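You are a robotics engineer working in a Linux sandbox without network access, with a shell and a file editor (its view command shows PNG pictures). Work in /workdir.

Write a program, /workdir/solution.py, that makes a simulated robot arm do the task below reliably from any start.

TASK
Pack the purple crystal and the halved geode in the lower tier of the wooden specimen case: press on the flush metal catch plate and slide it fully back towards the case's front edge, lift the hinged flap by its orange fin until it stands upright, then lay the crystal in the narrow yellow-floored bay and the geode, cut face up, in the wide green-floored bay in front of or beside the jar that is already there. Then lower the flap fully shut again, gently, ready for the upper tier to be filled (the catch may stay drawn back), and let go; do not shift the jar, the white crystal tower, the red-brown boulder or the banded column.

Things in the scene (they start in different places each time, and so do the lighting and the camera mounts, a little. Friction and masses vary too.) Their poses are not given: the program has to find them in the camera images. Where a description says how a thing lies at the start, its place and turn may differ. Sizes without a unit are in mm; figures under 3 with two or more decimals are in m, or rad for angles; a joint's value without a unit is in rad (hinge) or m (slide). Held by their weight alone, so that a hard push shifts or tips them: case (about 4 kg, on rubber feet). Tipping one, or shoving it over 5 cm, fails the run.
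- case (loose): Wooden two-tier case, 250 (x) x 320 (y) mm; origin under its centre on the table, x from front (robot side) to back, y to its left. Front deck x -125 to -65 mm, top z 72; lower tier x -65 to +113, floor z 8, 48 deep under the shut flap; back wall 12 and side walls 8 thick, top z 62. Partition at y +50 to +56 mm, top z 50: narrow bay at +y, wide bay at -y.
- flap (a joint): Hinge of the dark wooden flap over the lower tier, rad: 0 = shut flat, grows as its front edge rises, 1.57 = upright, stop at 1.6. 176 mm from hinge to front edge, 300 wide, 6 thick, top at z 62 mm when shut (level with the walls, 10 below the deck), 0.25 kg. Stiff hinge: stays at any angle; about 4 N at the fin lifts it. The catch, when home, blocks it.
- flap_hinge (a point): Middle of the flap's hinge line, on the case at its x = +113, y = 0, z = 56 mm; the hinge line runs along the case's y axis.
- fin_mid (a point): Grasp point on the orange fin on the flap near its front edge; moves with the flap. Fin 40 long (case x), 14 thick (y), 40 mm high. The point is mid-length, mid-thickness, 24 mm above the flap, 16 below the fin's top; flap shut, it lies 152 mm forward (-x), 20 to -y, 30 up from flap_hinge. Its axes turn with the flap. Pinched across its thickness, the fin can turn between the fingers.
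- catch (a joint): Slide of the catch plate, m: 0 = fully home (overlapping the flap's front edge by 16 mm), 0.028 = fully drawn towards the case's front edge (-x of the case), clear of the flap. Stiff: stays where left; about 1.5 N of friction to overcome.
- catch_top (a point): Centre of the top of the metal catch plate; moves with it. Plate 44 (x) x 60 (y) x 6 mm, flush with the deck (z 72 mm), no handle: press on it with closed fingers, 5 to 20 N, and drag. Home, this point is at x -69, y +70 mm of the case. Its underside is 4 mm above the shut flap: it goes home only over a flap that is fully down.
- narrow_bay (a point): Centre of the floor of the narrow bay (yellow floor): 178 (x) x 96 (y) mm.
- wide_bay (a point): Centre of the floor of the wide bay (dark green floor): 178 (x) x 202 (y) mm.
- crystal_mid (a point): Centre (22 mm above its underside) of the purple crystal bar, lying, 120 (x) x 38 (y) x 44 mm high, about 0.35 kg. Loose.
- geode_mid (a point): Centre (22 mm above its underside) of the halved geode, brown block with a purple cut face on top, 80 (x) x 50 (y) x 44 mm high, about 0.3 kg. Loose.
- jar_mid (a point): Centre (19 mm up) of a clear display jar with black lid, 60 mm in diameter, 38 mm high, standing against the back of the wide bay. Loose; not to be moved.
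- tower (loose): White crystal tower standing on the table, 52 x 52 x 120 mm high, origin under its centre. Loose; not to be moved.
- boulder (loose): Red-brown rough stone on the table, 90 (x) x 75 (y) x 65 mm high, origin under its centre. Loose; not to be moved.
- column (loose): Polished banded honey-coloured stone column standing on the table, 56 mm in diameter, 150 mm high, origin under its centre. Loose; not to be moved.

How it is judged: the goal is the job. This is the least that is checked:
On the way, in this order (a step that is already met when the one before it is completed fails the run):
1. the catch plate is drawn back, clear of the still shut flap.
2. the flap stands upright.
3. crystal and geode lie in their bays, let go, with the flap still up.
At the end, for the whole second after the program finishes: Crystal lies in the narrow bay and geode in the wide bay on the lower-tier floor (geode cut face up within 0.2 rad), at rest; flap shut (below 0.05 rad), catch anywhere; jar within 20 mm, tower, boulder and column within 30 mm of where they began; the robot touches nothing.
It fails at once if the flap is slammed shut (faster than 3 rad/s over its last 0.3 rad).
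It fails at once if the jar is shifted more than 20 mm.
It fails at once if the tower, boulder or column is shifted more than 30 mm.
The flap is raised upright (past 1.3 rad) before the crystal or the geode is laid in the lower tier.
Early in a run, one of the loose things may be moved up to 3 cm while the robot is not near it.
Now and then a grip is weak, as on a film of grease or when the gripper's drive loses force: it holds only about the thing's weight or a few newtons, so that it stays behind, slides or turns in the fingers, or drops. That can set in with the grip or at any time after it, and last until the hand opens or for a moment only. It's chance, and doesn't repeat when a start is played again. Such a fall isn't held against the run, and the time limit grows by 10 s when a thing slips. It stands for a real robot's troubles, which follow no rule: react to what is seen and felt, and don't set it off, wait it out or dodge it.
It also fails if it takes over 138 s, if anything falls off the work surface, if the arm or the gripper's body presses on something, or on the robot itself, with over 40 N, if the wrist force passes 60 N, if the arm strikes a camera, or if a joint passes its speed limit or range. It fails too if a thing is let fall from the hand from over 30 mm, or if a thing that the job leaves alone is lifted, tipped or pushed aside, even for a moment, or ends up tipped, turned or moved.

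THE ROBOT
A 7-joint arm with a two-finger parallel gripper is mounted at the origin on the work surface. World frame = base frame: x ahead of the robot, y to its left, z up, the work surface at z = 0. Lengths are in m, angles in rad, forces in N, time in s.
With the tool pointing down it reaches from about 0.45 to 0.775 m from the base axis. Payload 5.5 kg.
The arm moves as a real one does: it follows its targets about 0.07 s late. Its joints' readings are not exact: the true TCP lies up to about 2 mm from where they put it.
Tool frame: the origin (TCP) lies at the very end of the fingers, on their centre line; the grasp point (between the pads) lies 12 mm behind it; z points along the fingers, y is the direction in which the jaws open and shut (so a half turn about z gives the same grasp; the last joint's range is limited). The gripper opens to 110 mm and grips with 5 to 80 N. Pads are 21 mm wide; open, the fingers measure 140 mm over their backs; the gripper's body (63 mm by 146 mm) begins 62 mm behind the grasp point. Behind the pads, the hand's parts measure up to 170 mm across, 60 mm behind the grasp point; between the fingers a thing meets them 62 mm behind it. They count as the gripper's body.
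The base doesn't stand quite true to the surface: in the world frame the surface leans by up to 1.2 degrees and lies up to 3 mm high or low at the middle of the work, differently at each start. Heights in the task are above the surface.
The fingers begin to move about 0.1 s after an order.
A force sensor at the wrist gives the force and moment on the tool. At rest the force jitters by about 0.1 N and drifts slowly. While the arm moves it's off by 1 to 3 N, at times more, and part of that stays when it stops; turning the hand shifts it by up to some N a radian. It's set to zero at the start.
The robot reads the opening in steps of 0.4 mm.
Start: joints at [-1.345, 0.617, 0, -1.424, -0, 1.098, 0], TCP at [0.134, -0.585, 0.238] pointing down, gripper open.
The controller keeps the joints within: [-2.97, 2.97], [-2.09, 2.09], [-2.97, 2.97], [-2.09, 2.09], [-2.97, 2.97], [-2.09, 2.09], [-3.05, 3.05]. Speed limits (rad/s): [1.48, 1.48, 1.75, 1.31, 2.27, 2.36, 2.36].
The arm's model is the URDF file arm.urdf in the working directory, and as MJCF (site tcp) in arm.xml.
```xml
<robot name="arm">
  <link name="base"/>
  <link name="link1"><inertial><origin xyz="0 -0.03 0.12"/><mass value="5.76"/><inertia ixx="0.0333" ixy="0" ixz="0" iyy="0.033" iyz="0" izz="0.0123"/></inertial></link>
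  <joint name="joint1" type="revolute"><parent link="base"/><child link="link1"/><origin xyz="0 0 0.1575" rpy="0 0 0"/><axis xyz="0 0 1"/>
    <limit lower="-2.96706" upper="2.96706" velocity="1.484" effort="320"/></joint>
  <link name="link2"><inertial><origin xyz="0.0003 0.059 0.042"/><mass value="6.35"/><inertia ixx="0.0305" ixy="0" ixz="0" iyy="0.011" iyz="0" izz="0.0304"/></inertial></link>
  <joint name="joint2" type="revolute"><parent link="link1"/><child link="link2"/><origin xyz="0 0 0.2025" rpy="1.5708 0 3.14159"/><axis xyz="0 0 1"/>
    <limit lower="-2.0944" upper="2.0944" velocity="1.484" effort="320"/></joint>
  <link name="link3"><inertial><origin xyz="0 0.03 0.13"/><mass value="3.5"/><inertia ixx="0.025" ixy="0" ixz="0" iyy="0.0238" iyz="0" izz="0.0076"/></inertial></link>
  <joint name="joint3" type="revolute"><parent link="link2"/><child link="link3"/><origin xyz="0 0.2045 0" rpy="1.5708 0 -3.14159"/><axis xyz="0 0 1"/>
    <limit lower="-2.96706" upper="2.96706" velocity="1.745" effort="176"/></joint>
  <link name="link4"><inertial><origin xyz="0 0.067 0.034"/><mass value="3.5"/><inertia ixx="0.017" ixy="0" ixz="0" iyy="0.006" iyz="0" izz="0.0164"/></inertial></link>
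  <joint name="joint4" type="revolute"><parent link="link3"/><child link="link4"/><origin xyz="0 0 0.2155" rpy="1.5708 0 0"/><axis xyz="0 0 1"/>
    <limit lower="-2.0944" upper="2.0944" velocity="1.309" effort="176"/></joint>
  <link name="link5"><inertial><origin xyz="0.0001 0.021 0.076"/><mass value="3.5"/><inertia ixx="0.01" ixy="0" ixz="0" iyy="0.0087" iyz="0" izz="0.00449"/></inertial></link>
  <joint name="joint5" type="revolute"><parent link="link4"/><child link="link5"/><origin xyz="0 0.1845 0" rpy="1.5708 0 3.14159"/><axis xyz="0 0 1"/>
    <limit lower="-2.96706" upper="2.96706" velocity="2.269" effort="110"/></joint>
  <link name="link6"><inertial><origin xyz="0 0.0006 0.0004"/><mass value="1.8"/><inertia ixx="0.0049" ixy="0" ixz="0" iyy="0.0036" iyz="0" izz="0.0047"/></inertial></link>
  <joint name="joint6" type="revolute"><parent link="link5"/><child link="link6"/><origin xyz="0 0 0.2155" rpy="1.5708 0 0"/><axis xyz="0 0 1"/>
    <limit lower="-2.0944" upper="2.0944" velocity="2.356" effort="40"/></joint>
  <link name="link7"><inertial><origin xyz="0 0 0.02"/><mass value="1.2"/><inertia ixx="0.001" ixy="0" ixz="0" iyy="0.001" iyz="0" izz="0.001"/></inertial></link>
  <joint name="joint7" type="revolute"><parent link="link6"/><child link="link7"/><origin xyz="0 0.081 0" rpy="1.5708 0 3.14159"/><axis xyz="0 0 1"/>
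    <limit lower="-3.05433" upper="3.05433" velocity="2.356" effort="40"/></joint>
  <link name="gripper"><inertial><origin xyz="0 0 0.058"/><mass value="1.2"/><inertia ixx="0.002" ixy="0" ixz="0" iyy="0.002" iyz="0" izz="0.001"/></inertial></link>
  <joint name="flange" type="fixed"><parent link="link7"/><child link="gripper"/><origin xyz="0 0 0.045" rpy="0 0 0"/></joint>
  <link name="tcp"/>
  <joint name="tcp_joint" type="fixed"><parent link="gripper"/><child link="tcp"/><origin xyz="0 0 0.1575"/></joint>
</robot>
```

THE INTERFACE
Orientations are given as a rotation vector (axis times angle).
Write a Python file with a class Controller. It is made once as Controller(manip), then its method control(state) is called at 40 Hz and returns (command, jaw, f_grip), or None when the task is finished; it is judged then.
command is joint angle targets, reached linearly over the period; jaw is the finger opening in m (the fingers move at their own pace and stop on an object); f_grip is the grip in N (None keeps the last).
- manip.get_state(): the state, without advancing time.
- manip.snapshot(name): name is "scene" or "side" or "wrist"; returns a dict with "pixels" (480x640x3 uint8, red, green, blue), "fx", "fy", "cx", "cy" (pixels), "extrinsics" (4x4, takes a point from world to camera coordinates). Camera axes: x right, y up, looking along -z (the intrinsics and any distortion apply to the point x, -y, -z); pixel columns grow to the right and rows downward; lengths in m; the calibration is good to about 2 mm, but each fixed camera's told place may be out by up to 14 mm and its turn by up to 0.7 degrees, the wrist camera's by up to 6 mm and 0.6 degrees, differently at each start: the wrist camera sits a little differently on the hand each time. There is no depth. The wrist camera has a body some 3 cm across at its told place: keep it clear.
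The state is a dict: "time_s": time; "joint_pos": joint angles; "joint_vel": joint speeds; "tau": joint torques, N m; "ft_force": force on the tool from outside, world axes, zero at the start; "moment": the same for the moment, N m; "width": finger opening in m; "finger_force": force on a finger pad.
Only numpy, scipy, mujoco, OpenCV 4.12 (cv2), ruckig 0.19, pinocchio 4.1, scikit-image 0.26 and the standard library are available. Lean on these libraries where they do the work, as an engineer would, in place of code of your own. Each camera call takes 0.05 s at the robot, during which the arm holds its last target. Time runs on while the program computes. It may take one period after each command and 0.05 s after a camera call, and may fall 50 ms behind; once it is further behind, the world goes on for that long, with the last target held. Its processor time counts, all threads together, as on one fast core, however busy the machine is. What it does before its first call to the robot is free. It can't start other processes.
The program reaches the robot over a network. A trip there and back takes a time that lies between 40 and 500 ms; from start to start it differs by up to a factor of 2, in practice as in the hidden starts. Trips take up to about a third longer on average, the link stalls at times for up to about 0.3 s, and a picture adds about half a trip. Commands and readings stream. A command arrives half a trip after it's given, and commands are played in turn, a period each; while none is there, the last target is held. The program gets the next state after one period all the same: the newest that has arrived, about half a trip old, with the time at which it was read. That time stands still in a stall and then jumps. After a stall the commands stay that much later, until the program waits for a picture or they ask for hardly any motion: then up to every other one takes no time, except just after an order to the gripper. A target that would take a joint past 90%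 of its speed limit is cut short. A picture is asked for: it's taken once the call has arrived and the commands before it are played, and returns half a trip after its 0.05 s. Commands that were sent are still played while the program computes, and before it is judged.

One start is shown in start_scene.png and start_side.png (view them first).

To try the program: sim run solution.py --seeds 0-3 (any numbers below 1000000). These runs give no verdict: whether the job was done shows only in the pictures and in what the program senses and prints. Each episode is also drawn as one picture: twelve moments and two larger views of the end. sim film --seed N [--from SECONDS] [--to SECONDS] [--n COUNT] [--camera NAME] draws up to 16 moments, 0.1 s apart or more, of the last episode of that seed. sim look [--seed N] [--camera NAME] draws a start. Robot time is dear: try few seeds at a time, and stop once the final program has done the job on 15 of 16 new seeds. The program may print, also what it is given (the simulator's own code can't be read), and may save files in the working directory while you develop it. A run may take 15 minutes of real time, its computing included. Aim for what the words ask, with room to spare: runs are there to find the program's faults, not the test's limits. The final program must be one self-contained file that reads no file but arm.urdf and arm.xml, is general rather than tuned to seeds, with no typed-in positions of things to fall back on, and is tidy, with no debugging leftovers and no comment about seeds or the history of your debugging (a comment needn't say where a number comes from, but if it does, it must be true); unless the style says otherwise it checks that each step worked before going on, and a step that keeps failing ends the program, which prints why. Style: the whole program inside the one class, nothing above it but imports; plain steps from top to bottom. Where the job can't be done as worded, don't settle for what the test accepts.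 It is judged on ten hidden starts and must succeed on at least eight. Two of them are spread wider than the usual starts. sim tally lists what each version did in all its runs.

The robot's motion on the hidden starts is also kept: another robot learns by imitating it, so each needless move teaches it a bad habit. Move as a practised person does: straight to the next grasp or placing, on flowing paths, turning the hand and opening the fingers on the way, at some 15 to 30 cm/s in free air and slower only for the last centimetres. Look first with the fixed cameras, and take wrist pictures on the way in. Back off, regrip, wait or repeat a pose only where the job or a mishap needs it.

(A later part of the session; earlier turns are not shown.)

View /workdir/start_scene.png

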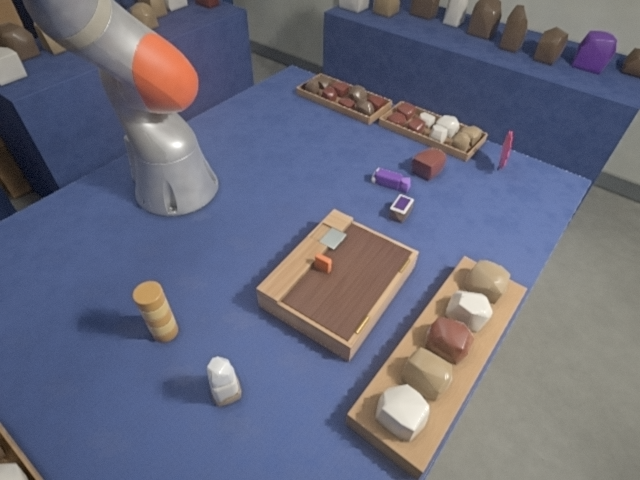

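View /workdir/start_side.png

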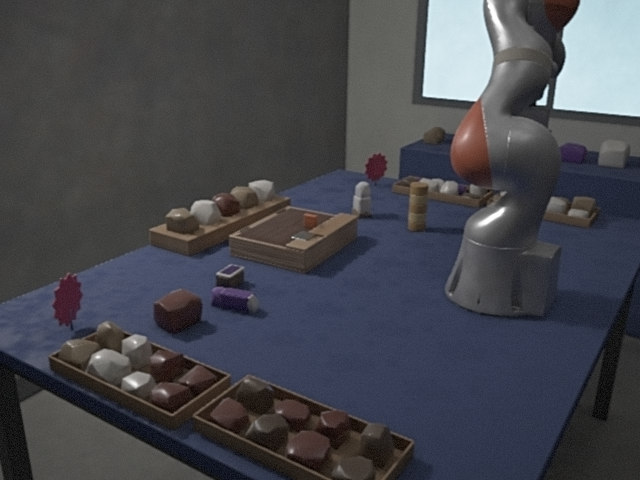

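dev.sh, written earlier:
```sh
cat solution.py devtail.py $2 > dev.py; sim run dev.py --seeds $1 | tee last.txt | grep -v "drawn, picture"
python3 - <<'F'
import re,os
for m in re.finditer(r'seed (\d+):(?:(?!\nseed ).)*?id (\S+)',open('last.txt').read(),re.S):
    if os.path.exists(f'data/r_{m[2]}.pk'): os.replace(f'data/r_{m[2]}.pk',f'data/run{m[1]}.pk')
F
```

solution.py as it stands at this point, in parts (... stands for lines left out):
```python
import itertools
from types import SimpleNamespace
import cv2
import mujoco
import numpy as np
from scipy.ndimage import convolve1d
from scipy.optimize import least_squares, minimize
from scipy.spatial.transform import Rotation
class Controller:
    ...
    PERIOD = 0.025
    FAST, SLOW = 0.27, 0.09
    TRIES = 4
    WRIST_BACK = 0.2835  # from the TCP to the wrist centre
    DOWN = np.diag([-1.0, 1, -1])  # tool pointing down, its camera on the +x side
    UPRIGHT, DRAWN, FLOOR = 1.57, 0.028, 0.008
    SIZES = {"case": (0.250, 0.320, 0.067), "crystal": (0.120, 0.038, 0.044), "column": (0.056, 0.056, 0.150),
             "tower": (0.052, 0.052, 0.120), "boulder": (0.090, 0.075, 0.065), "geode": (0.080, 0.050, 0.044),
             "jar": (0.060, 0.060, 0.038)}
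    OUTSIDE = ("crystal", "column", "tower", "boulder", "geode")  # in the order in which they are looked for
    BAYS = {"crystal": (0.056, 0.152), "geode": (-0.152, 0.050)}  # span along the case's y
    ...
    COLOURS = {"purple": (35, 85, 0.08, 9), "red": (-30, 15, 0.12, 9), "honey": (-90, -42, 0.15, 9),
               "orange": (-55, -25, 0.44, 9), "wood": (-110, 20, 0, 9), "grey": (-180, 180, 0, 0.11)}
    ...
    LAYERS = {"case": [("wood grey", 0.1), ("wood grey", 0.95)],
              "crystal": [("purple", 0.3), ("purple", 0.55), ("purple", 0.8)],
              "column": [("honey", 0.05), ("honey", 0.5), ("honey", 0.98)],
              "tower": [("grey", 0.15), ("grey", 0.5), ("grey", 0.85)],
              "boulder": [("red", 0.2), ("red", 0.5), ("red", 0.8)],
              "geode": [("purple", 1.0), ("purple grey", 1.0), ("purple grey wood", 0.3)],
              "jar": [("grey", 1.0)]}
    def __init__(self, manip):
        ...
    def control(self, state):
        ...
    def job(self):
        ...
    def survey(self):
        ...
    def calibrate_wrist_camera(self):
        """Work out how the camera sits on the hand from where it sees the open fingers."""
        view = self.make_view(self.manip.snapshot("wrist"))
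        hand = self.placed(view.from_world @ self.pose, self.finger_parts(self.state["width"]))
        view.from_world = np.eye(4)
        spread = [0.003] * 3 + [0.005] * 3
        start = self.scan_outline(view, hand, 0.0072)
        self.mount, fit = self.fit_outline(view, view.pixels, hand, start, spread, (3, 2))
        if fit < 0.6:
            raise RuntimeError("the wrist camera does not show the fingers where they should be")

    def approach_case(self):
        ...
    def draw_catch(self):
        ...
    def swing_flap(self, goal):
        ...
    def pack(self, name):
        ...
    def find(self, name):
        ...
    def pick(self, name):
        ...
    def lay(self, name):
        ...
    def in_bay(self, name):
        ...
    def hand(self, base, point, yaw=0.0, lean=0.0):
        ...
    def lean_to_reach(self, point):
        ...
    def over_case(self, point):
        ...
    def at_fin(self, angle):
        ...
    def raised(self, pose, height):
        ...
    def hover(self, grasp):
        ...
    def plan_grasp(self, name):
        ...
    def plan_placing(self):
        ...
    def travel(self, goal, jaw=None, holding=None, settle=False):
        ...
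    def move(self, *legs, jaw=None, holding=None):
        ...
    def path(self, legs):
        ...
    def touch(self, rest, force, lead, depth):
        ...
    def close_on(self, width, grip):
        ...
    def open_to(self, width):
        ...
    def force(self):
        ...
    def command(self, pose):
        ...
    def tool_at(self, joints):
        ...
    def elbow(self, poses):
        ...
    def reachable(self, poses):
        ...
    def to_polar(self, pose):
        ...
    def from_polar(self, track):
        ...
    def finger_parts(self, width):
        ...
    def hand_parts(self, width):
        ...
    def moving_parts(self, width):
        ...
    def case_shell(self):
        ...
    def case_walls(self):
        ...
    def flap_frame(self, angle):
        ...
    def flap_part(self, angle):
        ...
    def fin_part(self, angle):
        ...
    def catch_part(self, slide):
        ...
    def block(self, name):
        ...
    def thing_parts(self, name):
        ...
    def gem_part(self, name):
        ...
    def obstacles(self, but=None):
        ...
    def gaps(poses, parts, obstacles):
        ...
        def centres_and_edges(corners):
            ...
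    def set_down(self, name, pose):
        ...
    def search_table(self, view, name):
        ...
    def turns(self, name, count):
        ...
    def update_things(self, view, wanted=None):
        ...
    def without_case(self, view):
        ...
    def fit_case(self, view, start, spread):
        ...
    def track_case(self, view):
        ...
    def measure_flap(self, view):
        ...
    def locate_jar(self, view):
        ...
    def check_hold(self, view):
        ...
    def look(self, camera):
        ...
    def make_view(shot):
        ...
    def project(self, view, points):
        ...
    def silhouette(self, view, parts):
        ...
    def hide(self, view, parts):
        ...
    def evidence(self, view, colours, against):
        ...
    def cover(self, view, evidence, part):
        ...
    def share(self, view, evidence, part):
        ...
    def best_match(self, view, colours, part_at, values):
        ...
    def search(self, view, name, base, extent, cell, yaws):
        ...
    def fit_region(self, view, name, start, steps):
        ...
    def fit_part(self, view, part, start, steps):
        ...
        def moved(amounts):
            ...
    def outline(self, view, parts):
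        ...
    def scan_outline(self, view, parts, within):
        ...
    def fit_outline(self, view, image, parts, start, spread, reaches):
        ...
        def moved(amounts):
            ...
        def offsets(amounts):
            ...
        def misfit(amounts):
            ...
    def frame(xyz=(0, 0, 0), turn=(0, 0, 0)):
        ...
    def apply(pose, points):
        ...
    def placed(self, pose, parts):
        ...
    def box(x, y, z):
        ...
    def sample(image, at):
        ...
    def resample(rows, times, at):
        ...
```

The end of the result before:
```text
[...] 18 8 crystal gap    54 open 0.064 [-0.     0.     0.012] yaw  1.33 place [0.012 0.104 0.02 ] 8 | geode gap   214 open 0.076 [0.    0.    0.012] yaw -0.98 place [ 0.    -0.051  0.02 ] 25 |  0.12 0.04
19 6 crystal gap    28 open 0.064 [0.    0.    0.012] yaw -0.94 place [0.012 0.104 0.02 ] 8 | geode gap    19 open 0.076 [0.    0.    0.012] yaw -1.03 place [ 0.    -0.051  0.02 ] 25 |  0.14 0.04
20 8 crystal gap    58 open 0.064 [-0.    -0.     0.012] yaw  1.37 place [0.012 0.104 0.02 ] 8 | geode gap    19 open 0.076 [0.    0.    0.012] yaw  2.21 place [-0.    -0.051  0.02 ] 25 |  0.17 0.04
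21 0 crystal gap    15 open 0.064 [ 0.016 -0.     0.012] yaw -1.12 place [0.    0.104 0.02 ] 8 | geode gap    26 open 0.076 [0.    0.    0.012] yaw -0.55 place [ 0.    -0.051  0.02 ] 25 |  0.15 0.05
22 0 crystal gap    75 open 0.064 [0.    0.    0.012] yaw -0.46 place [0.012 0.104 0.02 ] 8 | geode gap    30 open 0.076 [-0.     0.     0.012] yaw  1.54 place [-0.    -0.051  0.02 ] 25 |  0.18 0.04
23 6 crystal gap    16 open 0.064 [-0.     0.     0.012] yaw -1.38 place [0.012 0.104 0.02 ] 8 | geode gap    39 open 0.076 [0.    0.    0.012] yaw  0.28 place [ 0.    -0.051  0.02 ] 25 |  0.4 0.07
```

```bash
cd /workdir; bash dev.sh 0,14
```

```text
seed 0: ran (44.63 s, 0.77 s of it while the program computed)
  peaks (forces smoothed over 0.04 s; joint_speed as a share of its limit): {'wrist_N': 35.29, 'joint_speed': 0.69}
  printed:
    id 0.42683
      4.72 case [ 15.4 -11.9   2.9] y1.7 q1.00 world [583.   85.6   2.9] [ 0.6  0.3 -8.7]
      4.72 seen geode[ 20.3 -23.3]
      8.59 touch True sunk 2.5 F[-1.1 -0.3  5. ] dt 1.8
     10.38 case [ 0.3 -1.3 -0. ] y0.0 q1.00 
     10.38 match grey 0.028 0.98
     12.61 close True 14.0 ff10.0 F[-0.3  1.7 -1. ]
     14.81 match orange 1.540 0.72
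     17.68 seen crystal[26.1 15.5] column[12. -3.]
     17.68 grasp crystal [ 0. -0. 12.] y-0.0 open 0.064 gap 15 yaw -1.74 now -1.78
     20.37 close True 37.9 ff18.0 F[ 1.4 -0.5  1.3]
     22.83 hold [4.7 0.  2.8] [ 0. 14. -0.] q0.95 [-54.7 104.  159.2] y180.0
     22.83 case [-0.4  0.2  0. ] y-0.0 q1.00 
     25.07 touch True sunk 0.0 F[ 1.7 -0.3  5.5] dt 0.4
     25.28 laid [-3.6 -0.5  0. ] [-0.   0.  -0.5] q0.90 [ 17.2 104.5   8. ] y179.5
     27.44 seen tower[ 18.  -51.1] boulder[ -5.9 -30.4] geode[-2.7 -0.6]
     27.44 grasp geode [-0.  0. 12.] y-0.0 open 0.076 gap 43 yaw -1.10 now -1.10
     30.44 close True 49.8 ff18.0 F[-0.6 -0.1  0.5]
     32.33 hold [ 0.4 -0.   2.7] [-0.   2.4 -0. ] q1.00 [-50.4 -51.  159.3] y-180.0
     32.33 case [0.9 0.4 0. ] y0.1 q1.00 
     32.33 jar [69.  0.  8.] y-0.0
     34.88 touch True sunk 2.5 F[-0.5 -0.3  3.6] dt 0.7
     35.11 laid [0.3 0.8 0. ] [ 0.  -0.   1.9] q0.99 [ -0.6 -81.8   8. ] y-178.1
     38.58 close True 14.0 ff9.9 F[2.5 6.9 2. ]
     41.63 touch True sunk 1.9 F[-1.7 -6.6  6.9] dt 1.0
     41.87 match orange -0.020 0.63
    Done: crystal and geode packed, flap shut.
seed 14: ran (52.5 s, 0.72 s of it while the program computed)
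  peaks (forces smoothed over 0.04 s; joint_speed as a share of its limit): {'wrist_N': 37.37, 'joint_speed': 0.69}
  printed:
    id 0.44788
      4.98 case [  6.2 -15.9   0.7] y-0.9 q1.00 world [598.1  34.9   0.7] [-0.4 -0.3  5.9]
      4.98 seen
      9.78 touch True sunk 2.5 F[-1.3  0.1  3.4] dt 2.5
     11.56 case [ 0.1 -1.2 -0. ] y0.0 q1.00 
     11.56 match grey 0.028 0.96
     14.10 close True 14.0 ff10.0 F[-0.7  6.   0.4]
     16.37 match orange 1.500 0.89
     19.81 seen crystal[ 15.4 -15.6] boulder[  3.3 -21. ] geode[-9.  -9.4]
     19.81 grasp crystal [ 0. -0. 12.] y-0.0 open 0.064 gap 19 yaw -0.24 now -0.07
     22.76 close True 37.9 ff18.0 F[ 1.5 -0.7 -0.4]
     24.34 hold [2.5 0.  3.7] [-0.  -0.5  0. ] q0.98 [-52.5 104.  158.3] y180.0
     24.34 case [-0.3  0.2  0. ] y-0.0 q1.00 
     27.25 touch True sunk 2.5 F[-1.2 -1.   5.4] dt 1.0
     27.48 laid [15.8 -1.6  0. ] [ 0.   0.  -0.1] q0.94 [ -8.1 105.6   8. ] y179.9
     29.78 seen boulder[8.4 1.3] geode[2.2 0.4]
     29.78 grasp geode [ 0.  0. 12.] y-0.0 open 0.076 gap 24 yaw -0.08 now -0.08
     32.89 close True 49.8 ff18.0 F[ 0.4 -0.8  0.1]
     34.93 hold [1.  0.  3.2] [-0.   1.4  0. ] q1.00 [-51.  -51.  158.8] y180.0
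     34.93 case [0.8 0.4 0. ] y0.0 q1.00 
     34.93 jar [ 66. -45.   8.] y-0.0
     38.27 touch True sunk 2.7 F[-1.  -0.4  4.2] dt 1.5
     38.49 laid [-1.3  1.1  0. ] [ 0.   0.  -0.4] q0.99 [-19.1 -82.    8. ] y179.6
     42.31 close True 14.0 ff11.0 F[-1.3 15.5  1.4]
     49.07 touch True sunk 8.8 F[-11.   -7.1   6.5] dt 4.8
     49.30 match orange -0.010 0.86
    Done: crystal and geode packed, flap shut.
2 run
```

```bash
cd /workdir; cat > show.py <<'E'
import pickle,sys
from solution import *
def load(seed): return pickle.load(open(f'data/run{seed}.pk','rb'))
def view(e):
    px=cv2.imdecode(e['png'],1); v=Controller.make_view(dict(pixels=px,fx=1,fy=1,cx=0,cy=0,extrinsics=np.eye(4))); v.lens=e['lens'];v.from_world=e['from_world'];v.open=np.unpackbits(e['open']).reshape(480,640).astype('f4'); return v
def setup(V,e): V.case,V.flap,V.things,V.held,V.pose,V.state,V.jaw=e['case'],e['flap'],dict(e['things']),e['held'],e['pose'],e['state'],e['jaw']
if __name__=='__main__':
  V=Controller(None); L,tr=load(sys.argv[1]); o=[]
  for k,e in enumerate(L):
    if len(sys.argv)>2 and not float(sys.argv[2])<=e['t']<=float(sys.argv[3]): continue
    v=view(e); im=v.pixels.astype('u1'); n=L[min(k+1,len(L)-1)]; setup(V,n)
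    def dr(p,c):
        if V.apply(v.from_world,p)[:,2].min()>.01: cv2.polylines(im,[cv2.convexHull(V.project(v,p).astype('i4'))],True,c)
    th={**e['things'],**n['things']}
    for name,P in th.items():
        if e['held'] and e['held'][0]==name: continue
        dr(V.apply(P,V.gem_part(name) if name in V.BAYS else np.vstack(V.thing_parts(name))),(0,255,0))
    if e['held']: dr(V.apply(e['pose']@e['held'][1],V.gem_part(e['held'][0])),(255,255,0))
    if V.case is not None:
      for p in V.case_shell()+[V.fin_part(n['flap'])]: dr(V.apply(V.case,p),(0,255,255))
    cv2.putText(im,f"{e['tag']} {e['t']:.1f}",(5,470),0,.7,(255,255,255),2); o.append(im)
  w=4 if len(o)>6 else 3 if len(o)>2 else len(o)
  while len(o)%w:o.append(o[0]*0)
  m=np.vstack([np.hstack(o[i:i+w]) for i in range(0,len(o),w)])[...,::-1]
  cv2.imwrite('m0.png',cv2.resize(m,None,fx=.8,fy=.8,interpolation=cv2.INTER_AREA) if w==4 else m)
E
python3 show.py 0; cat > force.py <<'E'
from show import *
np.set_printoptions(precision=1,suppress=True,linewidth=150)
for s in sys.argv[1:]:
  L,tr=load(s); F=np.linalg.norm(tr[:,1:4],axis=1); on=np.r_[False,F>12,False]; idx=np.flatnonzero(np.diff(on))
  print('seed',s)
  for a,b in zip(idx[::2],idx[1::2]):
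    k=a+F[a:b].argmax(); print(f'  {tr[a,0]:.1f}-{tr[b-1,0]:.1f} peak {tr[k,1:4]} w {tr[k,4]*1e3:.0f} at {Controller.apply(np.linalg.inv(L[-1]["case"]),tr[k,6:9])*1e3}')
E
python3 force.py 0 14
```

View /workdir/m0.png

```text
seed 0
  8.7-9.7 peak [-2.8 -2.5 16.3] w 0 at [-67.5  70.8  70.9]
  35.1-35.1 peak [-4.6 -0.8 12.7] w 50 at [ -0.1 -81.   20.5]
  41.7-41.9 peak [-5.9 -7.6 19.2] w 14 at [-38.9 -20.5  72.7]
seed 14
  9.9-10.7 peak [-1.7 -0.3 15.9] w 0 at [-67.3  70.6  70.9]
  10.8-10.9 peak [ 1.  -1.2 12.3] w 0 at [-87.8  70.6  70.9]
  11.0-11.0 peak [10.6  0.9  8.6] w 0 at [-91.7  70.6  70.9]
  16.3-16.3 peak [-5.9 11.   0.4] w 14 at [110.2 -19.7 198.2]
  16.4-16.4 peak [-3.9 11.4  0.8] w 14 at [124.6 -19.6 197.8]
  38.3-38.5 peak [-10.2   0.9  36.1] w 50 at [-19.9 -81.   20.2]
  42.3-42.3 peak [-1.3 15.5  1.4] w 14 at [132.2 -19.9 197.7]
  49.1-49.3 peak [-11.5  -5.5  15.5] w 14 at [-39.6 -20.4  66. ]
```

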